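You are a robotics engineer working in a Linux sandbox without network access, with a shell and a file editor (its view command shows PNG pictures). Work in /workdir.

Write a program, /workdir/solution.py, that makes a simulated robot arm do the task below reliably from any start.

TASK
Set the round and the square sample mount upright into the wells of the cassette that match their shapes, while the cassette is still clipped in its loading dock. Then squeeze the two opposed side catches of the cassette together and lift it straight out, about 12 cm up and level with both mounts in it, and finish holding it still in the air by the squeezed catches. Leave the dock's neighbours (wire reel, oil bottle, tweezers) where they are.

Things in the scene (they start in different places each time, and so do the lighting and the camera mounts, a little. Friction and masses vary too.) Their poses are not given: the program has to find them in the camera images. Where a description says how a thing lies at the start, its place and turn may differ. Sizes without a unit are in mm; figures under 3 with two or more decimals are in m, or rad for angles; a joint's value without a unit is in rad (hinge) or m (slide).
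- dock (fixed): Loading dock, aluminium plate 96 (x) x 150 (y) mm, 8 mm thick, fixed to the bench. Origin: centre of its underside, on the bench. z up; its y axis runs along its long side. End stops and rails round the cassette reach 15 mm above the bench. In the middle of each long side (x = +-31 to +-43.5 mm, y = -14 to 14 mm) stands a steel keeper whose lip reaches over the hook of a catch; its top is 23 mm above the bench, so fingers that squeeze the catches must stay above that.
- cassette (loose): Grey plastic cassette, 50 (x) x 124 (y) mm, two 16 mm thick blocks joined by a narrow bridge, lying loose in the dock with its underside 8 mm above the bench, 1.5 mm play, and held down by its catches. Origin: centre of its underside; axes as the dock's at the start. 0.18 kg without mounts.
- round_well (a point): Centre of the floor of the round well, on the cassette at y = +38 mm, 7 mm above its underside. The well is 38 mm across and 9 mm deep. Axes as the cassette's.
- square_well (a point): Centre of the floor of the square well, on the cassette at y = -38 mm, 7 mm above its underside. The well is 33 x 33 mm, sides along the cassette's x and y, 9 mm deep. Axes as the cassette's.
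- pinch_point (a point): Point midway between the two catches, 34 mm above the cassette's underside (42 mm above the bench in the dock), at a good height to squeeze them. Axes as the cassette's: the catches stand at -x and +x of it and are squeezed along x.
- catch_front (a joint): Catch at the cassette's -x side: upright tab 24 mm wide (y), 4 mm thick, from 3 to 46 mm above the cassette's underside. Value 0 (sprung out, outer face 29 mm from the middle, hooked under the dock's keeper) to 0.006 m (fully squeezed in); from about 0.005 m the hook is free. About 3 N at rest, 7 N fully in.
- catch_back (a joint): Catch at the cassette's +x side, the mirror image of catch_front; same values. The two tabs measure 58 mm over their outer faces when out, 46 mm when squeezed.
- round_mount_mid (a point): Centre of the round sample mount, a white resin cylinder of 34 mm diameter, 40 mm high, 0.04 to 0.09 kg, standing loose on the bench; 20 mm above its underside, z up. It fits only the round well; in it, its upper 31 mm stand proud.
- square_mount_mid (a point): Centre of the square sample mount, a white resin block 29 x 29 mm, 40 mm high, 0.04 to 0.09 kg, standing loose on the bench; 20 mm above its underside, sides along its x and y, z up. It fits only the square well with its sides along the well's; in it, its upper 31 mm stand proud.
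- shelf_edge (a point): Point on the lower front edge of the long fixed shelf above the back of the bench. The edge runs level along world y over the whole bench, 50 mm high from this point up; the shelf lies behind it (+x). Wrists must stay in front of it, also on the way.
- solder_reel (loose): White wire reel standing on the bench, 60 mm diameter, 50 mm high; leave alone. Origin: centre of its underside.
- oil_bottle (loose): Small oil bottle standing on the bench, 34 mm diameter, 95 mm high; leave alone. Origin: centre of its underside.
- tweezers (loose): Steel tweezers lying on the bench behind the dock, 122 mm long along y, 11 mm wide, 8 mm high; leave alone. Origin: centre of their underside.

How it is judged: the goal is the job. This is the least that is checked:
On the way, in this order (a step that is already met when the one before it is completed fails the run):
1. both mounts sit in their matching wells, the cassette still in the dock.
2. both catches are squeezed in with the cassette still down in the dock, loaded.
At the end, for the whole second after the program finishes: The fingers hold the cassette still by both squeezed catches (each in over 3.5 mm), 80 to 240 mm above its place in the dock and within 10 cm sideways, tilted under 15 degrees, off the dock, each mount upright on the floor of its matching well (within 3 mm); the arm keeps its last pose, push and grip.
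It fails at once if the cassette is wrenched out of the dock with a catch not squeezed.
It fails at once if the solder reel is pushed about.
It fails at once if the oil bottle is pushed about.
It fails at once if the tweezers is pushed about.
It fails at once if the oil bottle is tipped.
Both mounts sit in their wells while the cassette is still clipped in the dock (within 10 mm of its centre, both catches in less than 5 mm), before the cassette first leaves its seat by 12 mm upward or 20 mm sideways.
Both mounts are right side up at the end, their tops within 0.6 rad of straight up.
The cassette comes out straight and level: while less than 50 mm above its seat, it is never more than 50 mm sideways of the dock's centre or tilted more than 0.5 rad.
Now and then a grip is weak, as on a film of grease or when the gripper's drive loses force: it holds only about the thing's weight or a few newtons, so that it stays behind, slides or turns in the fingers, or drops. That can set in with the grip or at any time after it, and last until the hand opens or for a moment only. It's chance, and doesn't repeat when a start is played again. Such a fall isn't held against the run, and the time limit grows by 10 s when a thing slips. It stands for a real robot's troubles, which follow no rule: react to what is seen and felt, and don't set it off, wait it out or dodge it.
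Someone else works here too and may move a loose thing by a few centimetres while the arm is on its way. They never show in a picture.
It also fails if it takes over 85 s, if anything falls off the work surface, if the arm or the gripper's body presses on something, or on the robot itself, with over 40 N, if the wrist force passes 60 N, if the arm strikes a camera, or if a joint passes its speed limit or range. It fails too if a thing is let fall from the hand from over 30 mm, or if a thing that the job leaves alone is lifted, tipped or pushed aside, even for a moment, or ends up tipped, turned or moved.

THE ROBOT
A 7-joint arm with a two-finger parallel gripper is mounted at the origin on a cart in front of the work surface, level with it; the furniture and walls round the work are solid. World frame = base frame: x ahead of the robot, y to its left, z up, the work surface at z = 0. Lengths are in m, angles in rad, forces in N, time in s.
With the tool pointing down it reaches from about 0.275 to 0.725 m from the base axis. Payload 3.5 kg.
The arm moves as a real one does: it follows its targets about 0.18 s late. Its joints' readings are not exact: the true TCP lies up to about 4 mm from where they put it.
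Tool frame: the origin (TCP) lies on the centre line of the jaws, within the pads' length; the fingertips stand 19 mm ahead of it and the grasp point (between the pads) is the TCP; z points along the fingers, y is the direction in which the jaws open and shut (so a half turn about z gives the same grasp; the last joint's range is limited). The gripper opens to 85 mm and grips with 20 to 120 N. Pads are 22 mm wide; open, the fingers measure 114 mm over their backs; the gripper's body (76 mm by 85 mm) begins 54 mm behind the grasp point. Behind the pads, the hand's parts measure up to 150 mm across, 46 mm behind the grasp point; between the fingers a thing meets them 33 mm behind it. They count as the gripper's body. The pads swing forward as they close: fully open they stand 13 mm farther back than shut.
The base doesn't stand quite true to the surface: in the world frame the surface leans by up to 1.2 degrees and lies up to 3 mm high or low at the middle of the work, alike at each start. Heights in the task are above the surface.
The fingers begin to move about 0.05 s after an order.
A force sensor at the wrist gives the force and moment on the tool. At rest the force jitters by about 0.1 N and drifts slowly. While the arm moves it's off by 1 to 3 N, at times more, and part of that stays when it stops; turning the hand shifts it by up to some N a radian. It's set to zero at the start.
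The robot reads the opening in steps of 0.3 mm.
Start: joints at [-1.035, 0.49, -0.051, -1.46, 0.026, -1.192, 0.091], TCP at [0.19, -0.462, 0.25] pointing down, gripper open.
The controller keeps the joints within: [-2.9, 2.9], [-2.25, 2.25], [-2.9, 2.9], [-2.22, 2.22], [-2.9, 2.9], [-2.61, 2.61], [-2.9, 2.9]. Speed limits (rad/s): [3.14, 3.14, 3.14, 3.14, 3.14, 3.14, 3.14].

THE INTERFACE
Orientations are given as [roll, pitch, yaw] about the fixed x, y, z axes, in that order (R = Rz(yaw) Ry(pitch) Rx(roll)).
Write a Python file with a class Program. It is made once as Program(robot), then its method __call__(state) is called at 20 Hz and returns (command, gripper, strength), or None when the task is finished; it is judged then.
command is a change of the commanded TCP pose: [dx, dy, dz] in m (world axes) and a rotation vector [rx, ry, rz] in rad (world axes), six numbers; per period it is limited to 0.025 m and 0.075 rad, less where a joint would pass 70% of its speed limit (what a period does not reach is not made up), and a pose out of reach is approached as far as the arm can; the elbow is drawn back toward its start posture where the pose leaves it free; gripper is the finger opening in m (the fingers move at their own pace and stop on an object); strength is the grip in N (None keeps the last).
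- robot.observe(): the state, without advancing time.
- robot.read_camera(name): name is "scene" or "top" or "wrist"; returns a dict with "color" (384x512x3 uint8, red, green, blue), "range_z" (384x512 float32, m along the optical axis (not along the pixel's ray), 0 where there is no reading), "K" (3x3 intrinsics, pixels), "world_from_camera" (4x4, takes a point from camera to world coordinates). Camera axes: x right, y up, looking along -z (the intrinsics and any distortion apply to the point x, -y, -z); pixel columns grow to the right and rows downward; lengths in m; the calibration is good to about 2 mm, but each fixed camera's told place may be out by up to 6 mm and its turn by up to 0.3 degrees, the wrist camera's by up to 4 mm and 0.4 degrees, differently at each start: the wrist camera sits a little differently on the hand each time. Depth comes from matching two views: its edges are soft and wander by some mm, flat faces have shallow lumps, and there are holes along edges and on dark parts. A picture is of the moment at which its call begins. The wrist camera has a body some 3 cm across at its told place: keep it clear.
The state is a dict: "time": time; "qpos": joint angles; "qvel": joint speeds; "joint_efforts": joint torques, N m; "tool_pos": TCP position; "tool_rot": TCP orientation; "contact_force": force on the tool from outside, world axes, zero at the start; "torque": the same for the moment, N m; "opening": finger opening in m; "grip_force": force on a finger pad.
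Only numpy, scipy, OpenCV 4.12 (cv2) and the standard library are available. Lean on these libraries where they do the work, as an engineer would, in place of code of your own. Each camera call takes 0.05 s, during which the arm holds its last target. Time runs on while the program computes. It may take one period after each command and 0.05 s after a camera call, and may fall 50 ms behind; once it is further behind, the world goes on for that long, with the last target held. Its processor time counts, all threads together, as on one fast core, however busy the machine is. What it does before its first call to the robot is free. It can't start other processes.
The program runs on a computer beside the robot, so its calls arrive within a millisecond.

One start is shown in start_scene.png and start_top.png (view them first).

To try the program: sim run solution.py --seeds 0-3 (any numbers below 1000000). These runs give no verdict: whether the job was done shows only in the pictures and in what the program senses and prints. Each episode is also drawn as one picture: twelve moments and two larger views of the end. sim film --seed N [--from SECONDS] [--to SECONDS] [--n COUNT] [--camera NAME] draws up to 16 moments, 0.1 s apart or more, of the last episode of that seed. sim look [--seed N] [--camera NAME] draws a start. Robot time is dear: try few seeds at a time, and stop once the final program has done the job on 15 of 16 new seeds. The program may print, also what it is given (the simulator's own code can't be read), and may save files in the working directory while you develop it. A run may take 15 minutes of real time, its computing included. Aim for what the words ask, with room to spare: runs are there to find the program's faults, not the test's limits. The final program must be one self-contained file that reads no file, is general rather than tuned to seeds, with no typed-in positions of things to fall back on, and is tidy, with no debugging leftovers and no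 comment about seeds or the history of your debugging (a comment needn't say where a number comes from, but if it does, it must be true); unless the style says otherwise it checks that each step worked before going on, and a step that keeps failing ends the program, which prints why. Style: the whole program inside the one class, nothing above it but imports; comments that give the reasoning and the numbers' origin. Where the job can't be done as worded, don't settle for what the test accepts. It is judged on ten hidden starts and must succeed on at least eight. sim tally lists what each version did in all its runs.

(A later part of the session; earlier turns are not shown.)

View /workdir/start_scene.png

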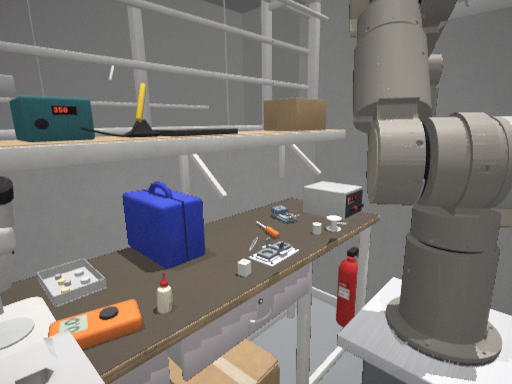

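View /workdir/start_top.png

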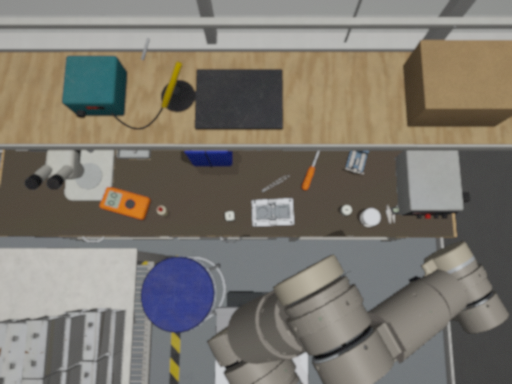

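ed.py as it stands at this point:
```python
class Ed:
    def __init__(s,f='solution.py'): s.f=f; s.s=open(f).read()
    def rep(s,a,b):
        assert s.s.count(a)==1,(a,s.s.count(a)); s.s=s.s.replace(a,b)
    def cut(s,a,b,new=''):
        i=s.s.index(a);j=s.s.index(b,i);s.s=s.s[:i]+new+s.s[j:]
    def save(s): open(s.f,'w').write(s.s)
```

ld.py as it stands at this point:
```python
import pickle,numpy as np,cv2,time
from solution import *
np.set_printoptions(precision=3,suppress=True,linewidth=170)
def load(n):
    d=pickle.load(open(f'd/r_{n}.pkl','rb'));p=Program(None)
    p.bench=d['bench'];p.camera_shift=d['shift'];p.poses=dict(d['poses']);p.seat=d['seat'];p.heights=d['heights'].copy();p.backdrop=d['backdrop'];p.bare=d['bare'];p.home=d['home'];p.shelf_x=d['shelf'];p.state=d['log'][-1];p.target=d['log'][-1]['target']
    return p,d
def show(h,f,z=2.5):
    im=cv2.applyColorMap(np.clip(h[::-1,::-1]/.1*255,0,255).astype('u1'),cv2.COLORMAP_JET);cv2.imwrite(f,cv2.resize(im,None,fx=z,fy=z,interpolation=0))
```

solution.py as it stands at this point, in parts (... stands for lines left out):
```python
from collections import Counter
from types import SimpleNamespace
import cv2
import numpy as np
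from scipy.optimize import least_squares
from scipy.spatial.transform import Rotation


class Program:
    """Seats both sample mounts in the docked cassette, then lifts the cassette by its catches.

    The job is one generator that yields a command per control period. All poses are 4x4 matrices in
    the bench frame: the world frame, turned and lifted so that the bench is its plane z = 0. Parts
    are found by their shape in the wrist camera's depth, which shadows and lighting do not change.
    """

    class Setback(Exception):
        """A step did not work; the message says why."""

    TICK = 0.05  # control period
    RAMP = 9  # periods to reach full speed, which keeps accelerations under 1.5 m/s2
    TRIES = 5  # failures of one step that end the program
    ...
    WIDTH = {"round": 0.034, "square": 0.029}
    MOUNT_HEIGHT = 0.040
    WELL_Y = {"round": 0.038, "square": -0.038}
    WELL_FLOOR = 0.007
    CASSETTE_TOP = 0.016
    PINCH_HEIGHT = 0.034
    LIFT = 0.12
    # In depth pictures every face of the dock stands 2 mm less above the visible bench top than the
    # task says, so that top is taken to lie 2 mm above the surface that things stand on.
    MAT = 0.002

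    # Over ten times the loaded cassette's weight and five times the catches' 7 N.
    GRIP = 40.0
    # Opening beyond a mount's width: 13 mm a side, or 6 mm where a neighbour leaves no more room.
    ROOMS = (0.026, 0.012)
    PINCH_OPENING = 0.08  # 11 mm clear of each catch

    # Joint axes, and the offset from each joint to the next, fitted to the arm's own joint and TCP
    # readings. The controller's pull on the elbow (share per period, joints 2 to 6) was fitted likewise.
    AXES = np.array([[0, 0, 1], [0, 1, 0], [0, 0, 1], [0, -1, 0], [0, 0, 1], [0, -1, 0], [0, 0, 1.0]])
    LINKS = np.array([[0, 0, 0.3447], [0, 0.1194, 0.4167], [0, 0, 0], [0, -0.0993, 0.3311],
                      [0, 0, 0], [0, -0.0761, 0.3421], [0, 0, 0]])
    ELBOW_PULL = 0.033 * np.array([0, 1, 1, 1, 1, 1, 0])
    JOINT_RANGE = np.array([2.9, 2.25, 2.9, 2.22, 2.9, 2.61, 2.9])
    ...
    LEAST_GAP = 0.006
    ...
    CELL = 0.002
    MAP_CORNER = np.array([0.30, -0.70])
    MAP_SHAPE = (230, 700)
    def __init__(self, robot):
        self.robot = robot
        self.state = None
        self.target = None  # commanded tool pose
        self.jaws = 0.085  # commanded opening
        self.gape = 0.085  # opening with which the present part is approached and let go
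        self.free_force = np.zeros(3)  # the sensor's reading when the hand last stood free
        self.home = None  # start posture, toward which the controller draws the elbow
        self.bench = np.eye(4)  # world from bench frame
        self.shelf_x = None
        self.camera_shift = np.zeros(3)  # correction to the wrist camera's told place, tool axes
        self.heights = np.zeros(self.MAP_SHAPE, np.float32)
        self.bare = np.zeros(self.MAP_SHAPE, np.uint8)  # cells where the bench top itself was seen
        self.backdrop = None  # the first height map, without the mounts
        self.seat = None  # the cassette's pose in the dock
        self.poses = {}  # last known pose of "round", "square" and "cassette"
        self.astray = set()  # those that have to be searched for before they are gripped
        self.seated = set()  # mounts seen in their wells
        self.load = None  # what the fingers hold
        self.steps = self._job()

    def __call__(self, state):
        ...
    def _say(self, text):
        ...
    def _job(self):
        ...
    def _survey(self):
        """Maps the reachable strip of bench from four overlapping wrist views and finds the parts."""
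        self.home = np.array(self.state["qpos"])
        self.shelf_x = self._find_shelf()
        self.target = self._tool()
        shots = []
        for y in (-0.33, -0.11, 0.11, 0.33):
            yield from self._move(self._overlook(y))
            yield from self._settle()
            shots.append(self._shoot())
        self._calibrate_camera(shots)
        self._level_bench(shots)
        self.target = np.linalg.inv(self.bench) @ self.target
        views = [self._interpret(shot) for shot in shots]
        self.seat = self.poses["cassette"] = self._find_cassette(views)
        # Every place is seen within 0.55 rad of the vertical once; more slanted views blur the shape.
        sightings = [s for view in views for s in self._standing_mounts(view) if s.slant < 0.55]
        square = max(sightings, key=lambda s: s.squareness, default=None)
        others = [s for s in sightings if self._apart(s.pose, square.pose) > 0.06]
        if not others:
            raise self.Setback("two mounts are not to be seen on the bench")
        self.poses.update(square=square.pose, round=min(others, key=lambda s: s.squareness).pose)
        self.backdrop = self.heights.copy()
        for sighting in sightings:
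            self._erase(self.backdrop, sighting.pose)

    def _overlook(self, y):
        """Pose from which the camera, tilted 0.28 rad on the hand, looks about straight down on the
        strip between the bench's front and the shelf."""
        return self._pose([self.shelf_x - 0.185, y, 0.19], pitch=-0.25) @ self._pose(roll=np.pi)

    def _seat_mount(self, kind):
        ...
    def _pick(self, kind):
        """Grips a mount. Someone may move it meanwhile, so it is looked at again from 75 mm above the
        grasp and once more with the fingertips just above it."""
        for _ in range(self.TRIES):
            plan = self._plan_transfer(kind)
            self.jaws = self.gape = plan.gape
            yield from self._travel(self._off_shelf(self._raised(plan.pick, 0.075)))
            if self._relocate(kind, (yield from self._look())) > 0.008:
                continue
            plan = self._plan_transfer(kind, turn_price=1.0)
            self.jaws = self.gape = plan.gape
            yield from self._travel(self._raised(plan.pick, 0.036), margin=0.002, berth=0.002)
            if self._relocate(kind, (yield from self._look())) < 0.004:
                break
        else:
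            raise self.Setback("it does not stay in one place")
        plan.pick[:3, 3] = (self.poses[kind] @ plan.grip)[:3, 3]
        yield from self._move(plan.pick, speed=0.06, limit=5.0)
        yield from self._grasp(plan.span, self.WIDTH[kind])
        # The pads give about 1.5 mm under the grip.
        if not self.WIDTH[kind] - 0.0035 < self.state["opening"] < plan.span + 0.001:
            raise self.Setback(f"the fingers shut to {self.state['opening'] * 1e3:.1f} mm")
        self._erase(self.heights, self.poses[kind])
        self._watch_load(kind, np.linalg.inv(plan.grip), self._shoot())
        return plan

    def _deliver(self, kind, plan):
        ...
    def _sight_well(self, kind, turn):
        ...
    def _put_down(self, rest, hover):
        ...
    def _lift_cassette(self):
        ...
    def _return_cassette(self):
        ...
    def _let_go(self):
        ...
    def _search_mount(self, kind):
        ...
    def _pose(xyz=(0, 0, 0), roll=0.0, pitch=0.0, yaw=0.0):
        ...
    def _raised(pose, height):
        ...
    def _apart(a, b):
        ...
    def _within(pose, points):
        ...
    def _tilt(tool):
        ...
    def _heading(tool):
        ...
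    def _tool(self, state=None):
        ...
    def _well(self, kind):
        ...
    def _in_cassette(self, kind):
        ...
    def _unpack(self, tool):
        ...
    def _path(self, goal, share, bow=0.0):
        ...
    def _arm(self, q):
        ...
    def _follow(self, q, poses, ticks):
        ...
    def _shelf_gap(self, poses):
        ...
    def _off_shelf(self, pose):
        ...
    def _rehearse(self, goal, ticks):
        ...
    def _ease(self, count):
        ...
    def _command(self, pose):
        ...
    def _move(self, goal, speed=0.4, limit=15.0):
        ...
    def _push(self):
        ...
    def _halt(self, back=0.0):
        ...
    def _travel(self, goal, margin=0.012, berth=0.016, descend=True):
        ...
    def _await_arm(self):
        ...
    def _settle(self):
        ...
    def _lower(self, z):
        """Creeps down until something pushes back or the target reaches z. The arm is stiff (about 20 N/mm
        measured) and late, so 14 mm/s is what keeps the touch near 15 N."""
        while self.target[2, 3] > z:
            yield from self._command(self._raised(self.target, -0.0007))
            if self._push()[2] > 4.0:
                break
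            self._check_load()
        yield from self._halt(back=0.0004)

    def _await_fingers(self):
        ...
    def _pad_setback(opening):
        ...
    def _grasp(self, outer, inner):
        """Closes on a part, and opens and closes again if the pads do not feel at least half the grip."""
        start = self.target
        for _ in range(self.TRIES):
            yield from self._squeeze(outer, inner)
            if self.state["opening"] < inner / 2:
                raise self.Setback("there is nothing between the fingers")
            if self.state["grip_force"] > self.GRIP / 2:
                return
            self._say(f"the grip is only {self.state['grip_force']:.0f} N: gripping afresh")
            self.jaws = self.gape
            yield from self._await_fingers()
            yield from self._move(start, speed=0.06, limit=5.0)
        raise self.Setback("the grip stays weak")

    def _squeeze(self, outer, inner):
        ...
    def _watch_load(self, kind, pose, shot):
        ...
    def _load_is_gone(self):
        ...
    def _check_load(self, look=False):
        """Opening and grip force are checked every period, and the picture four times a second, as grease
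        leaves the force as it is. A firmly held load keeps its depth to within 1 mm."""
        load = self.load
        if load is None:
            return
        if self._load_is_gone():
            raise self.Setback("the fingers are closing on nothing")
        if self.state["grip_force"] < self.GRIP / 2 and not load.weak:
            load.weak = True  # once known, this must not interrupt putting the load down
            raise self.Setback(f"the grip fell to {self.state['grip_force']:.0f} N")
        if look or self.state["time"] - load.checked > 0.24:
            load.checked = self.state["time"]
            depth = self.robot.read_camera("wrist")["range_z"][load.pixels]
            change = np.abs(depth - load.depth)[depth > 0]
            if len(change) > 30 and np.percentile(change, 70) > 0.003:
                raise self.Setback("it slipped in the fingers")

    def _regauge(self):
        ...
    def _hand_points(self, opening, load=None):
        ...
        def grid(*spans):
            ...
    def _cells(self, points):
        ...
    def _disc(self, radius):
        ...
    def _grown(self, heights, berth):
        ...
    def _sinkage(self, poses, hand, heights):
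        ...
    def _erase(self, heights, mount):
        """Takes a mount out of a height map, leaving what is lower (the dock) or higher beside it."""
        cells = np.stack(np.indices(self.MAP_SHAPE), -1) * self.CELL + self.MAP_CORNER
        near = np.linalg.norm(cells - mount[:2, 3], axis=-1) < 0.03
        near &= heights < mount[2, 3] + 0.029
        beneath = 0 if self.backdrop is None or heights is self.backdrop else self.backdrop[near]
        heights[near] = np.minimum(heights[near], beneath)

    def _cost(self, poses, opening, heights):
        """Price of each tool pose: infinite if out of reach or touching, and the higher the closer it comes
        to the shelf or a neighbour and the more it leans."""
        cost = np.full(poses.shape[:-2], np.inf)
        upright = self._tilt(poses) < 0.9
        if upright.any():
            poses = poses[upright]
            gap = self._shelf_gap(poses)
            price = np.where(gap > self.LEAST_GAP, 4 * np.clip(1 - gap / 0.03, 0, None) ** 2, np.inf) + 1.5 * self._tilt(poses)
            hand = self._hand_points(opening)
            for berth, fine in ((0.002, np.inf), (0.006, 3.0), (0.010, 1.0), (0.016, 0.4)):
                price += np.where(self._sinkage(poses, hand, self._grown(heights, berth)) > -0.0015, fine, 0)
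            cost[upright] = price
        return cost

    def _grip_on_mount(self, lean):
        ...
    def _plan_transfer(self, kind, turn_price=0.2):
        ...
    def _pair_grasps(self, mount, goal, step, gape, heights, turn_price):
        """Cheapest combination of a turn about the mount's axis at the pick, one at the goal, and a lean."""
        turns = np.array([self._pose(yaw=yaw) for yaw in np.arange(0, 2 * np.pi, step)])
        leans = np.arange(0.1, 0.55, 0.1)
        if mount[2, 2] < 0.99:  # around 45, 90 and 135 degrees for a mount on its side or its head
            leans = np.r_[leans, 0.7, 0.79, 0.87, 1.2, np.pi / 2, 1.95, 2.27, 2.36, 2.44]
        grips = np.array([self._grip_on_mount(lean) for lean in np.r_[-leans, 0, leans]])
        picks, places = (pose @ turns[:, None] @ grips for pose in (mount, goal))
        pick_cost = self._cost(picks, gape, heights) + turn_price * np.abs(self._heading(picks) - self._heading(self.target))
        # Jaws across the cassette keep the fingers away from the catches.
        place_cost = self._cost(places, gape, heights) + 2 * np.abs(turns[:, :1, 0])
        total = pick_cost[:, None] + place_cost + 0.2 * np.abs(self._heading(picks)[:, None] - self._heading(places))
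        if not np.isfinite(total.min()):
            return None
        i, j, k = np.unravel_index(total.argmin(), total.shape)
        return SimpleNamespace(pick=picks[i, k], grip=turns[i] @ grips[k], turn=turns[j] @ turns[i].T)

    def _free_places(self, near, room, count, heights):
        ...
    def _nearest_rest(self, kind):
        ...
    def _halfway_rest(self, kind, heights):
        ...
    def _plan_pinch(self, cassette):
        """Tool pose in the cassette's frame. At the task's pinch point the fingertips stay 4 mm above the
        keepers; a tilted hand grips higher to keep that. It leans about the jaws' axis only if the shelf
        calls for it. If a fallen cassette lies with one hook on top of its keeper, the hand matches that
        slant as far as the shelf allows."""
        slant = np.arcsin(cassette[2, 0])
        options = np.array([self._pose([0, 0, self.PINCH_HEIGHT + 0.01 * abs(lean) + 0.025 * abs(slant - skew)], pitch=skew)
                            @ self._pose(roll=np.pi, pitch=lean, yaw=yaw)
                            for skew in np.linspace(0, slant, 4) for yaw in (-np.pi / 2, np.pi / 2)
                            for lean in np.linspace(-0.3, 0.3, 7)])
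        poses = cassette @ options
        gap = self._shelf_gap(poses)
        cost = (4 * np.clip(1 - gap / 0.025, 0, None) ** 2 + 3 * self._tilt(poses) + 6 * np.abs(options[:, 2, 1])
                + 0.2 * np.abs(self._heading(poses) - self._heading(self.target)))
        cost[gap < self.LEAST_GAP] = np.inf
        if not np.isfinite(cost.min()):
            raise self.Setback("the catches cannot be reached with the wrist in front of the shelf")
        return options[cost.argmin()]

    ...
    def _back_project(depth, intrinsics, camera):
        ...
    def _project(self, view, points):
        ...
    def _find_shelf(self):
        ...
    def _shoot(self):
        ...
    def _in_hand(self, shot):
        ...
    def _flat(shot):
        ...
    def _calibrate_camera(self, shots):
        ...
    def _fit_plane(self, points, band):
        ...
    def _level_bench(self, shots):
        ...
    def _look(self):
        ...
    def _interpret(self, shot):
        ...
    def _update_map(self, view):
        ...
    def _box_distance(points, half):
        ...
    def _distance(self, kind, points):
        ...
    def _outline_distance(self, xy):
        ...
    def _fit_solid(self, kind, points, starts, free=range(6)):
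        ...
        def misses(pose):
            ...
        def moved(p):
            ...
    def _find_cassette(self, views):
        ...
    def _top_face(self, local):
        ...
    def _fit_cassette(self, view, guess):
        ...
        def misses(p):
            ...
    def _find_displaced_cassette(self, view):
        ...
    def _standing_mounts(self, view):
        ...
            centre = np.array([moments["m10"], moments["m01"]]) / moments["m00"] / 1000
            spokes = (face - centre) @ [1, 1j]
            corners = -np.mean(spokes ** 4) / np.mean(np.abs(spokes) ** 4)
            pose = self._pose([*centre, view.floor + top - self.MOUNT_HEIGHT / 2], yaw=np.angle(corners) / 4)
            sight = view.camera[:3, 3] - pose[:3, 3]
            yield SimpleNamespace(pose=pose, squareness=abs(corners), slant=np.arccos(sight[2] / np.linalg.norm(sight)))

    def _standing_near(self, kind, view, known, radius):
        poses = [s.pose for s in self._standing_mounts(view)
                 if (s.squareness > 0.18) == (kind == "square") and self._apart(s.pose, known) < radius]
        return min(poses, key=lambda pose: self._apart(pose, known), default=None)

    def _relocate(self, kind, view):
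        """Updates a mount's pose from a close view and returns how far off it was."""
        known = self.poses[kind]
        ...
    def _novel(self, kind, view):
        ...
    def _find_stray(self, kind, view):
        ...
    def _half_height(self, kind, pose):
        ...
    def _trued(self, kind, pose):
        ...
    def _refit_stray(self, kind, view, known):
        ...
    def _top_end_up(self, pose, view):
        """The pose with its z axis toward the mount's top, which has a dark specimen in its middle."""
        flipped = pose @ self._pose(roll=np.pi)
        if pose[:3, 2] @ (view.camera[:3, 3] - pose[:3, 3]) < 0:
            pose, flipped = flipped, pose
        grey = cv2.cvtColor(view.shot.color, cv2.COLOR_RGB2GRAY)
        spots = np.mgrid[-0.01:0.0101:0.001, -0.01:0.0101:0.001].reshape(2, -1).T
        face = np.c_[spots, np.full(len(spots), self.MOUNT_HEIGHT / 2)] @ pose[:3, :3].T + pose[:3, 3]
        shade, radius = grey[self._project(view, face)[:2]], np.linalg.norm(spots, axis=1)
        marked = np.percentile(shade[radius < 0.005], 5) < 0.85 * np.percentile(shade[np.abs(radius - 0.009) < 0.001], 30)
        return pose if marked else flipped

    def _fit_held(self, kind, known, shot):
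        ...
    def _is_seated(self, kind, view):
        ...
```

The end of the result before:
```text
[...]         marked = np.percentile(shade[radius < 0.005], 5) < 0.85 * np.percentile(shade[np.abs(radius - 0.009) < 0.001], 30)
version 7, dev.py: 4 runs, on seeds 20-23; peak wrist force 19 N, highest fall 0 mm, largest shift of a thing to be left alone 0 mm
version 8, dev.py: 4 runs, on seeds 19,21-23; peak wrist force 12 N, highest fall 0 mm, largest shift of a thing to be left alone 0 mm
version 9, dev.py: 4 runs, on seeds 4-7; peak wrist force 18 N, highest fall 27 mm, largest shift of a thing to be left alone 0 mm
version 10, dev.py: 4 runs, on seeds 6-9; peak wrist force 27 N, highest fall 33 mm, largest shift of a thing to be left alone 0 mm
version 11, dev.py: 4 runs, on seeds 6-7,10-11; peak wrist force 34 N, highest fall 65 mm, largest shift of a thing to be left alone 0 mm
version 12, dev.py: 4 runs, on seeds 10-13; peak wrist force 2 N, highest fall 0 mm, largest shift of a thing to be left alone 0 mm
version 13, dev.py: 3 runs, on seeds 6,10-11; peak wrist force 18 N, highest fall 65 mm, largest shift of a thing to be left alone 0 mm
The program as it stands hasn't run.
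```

```bash
cd /workdir; python3 - <<'E'
from ed import Ed
e=Ed()
e.rep("which shadows and lighting do not change","which shadows and lighting hardly affect")
e.rep("self.backdrop = None  # the first","self.backdrop = self.heights.copy()  # the first")
e.rep("    GRIP = 40.0\n","    GRIP = 40.0\n    WEAK_GRIP = 28.0  # a sound grip reads 38 N or more on the pads\n")
e.rep('self.state["grip_force"] > self.GRIP / 2','self.state["grip_force"] > self.WEAK_GRIP')
e.rep('self.state["grip_force"] < self.GRIP / 2','self.state["grip_force"] < self.WEAK_GRIP')
e.rep("if the pads do not feel at least half the grip","if the pads feel a weak grip")
e.rep('''finds the parts."""''','''finds the parts.
        Stops 0.22 m apart show every place within about 30 degrees of the vertical."""''')
e.cut("        # Every place is seen within","    def _overlook",'''        sightings = [s for view in views for s in self._standing_mounts(view)]
        for y in (0.38, 0.22, 0.0, -0.22, -0.38):  # further views, in case a finger or a neighbour hid a mount
            if self._tell_apart(sightings) is None:
                yield from self._move(self._overlook(y))
                sightings += self._standing_mounts((yield from self._look()))
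        mounts = self._tell_apart(sightings)
        if mounts is None:
            raise self.Setback("a round and a square mount are not to be seen on the bench")
        self.poses.update(mounts)
        backdrop = self.heights.copy()
        for sighting in sightings:
            self._erase(backdrop, sighting.pose)
        self.backdrop = backdrop

    def _tell_apart(self, sightings):
        """Poses of both mounts, or None. Slanted views blur the shape, so of the sightings of one thing
        (it may have been moved a few cm between them) only the steepest counts."""
        best = [s for s in sightings
                if not any(t.slant < s.slant and self._apart(t.pose, s.pose) < 0.05 for t in sightings)]
        best.sort(key=lambda s: s.squareness)
        return {"round": best[0].pose, "square": best[-1].pose} if len(best) > 1 else None

''')
e.cut("        beneath = 0 if self.backdrop","\n    def _cost",'''        heights[near] = np.minimum(heights[near], self.backdrop[near])
''')
e.rep("leaving what is lower (the dock) or higher beside it","leaving the backdrop under it and what is higher beside it")
e.rep("The pads give about 1.5 mm under","The pads give about 1 mm under")
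e.rep("is what keeps the touch near 15 N","keeps the touch to about 20 N")
e.rep('''** 2, np.inf) + 1.5 * self._tilt(poses)
''','''** 2, np.inf)
            price += 1.5 * self._tilt(poses)
''')
e.rep('''heights) + turn_price * np.abs(''','''heights)
        pick_cost += turn_price * np.abs(''')
e.rep('''        options = np.array([self._pose([0, 0, self.PINCH_HEIGHT + 0.01 * abs(lean) + 0.025 * abs(slant - skew)], pitch=skew)
                            @ self._pose(roll=np.pi, pitch=lean, yaw=yaw)
''','''        options = np.array([self._pose([0, 0, self.PINCH_HEIGHT + 0.01 * abs(lean) + 0.025 * abs(slant - skew)])
                            @ self._pose(pitch=skew) @ self._pose(roll=np.pi, pitch=lean, yaw=yaw)
''')
e.rep('''        marked = np.percentile(shade[radius < 0.005], 5) < 0.85 * np.percentile(shade[np.abs(radius - 0.009) < 0.001], 30)
        return pose if marked else flipped''','''        middle, ring = shade[radius < 0.005], shade[np.abs(radius - 0.009) < 0.001]
        return pose if np.percentile(middle, 5) < 0.85 * np.percentile(ring, 30) else flipped''')
e.rep('''(s.squareness > 0.18) == (kind == "square")''','''(s.squareness > 0.18) == (kind == "square")''')
e.rep('''    def _standing_near(self, kind, view, known, radius):
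''','''    def _standing_near(self, kind, view, known, radius):
        """The nearest standing mount of that shape. Discs measure up to 0.1 in squareness, squares from 0.26."""
''')
e.save()
E
awk 'length>120' solution.py; python3 - <<'E'
from ld import *
p,d=load(73328);p.seated=set();p.heights=p.backdrop.copy();p.poses['cassette']=p.seat
for k in ('round','square'):
    p.poses[k]=p._pose([.47,.2,.02],roll=np.pi,yaw=.4);a=p._plan_transfer(k);p.poses[k]=a.spot;b=p._plan_transfer(k);print(k,'upside down:',a.spot[:3,2],b.spot)
E
time sim run solution.py --seeds 100-107
```

```text
round upside down: [ 0. -1.  0.] None
square upside down: [ 0. -1.  0.] None
seed 100: ran (43.63 s, 0.72 s of it while the program computed)
  peaks (forces smoothed over 0.04 s; joint_speed as a share of its limit): {'wrist_N': 16.69, 'joint_speed': 0.56}
  printed:
     20.2 s  round: in its well
     34.3 s  square: in its well
     42.3 s  done: holding the loaded cassette by its catches
seed 101: ran (43.78 s, 0.57 s of it while the program computed)
  peaks (forces smoothed over 0.04 s; joint_speed as a share of its limit): {'wrist_N': 14.62, 'joint_speed': 0.41}
  printed:
     20.6 s  round: in its well
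     29.0 s  square: the grip fell to 19 N
     34.4 s  square: in its well
     42.4 s  done: holding the loaded cassette by its catches
seed 102: ran (42.18 s, 0.73 s of it while the program computed)
  peaks (forces smoothed over 0.04 s; joint_speed as a share of its limit): {'wrist_N': 14.81, 'joint_speed': 0.56}; upsets: ['round_mount was moved 26 mm at 5.0 s']
  printed:
     19.9 s  round: in its well
     32.7 s  square: in its well
     40.8 s  done: holding the loaded cassette by its catches
seed 103: ran (42.73 s, 0.78 s of it while the program computed)
  peaks (forces smoothed over 0.04 s; joint_speed as a share of its limit): {'wrist_N': 13.21, 'joint_speed': 0.46}; upsets: ['round_mount was moved 18 mm at 5.0 s']
  printed:
     19.3 s  round: in its well
     33.1 s  square: in its well
     41.4 s  done: holding the loaded cassette by its catches
seed 104: ran (46.66 s, 0.51 s of it while the program computed)
  peaks (forces smoothed over 0.04 s; joint_speed as a share of its limit): {'wrist_N': 21.33, 'joint_speed': 0.51}
  printed:
     12.8 s  the grip is only 3 N: gripping afresh
     22.3 s  round: in its well
     36.7 s  square: in its well
     45.3 s  done: holding the loaded cassette by its catches
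seed 105: ran (45.65 s, 0.8 s of it while the program computed)
  peaks (forces smoothed over 0.04 s; joint_speed as a share of its limit): {'wrist_N': 17.48, 'joint_speed': 0.41}; upsets: ['round_mount was moved 29 mm at 3.1 s']
  printed:
     20.6 s  square: in its well
     26.2 s  the grip is only 2 N: gripping afresh
     36.5 s  round: in its well
     44.3 s  done: holding the loaded cassette by its catches
seed 106: ran (47.43 s, 0.82 s of it while the program computed)
  peaks (forces smoothed over 0.04 s; joint_speed as a share of its limit): {'wrist_N': 25.51, 'joint_speed': 0.56}
  printed:
     21.2 s  round: in its well
     37.6 s  square: in its well
     46.1 s  done: holding the loaded cassette by its catches
seed 107: ran (43.78 s, 0.78 s of it while the program computed)
  peaks (forces smoothed over 0.04 s; joint_speed as a share of its limit): {'wrist_N': 14.74, 'joint_speed': 0.41}
  printed:
     20.4 s  round: in its well
     28.1 s  square: the grip fell to 5 N
     34.4 s  square: in its well
     42.4 s  done: holding the loaded cassette by its catches
seed 100 drawn, picture: /workdir/pics/film_72_100.png
seed 101 drawn, picture: /workdir/pics/film_72_101.png
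seed 102 drawn, picture: /workdir/pics/film_72_102.png
seed 103 drawn, picture: /workdir/pics/film_72_103.png
seed 104 drawn, picture: /workdir/pics/film_72_104.png
seed 105 drawn, picture: /workdir/pics/film_72_105.png
seed 106 drawn, picture: /workdir/pics/film_72_106.png
seed 107 drawn, picture: /workdir/pics/film_72_107.png
8 run

real	4m16.811s
user	0m0.045s
sys	0m0.017s
```

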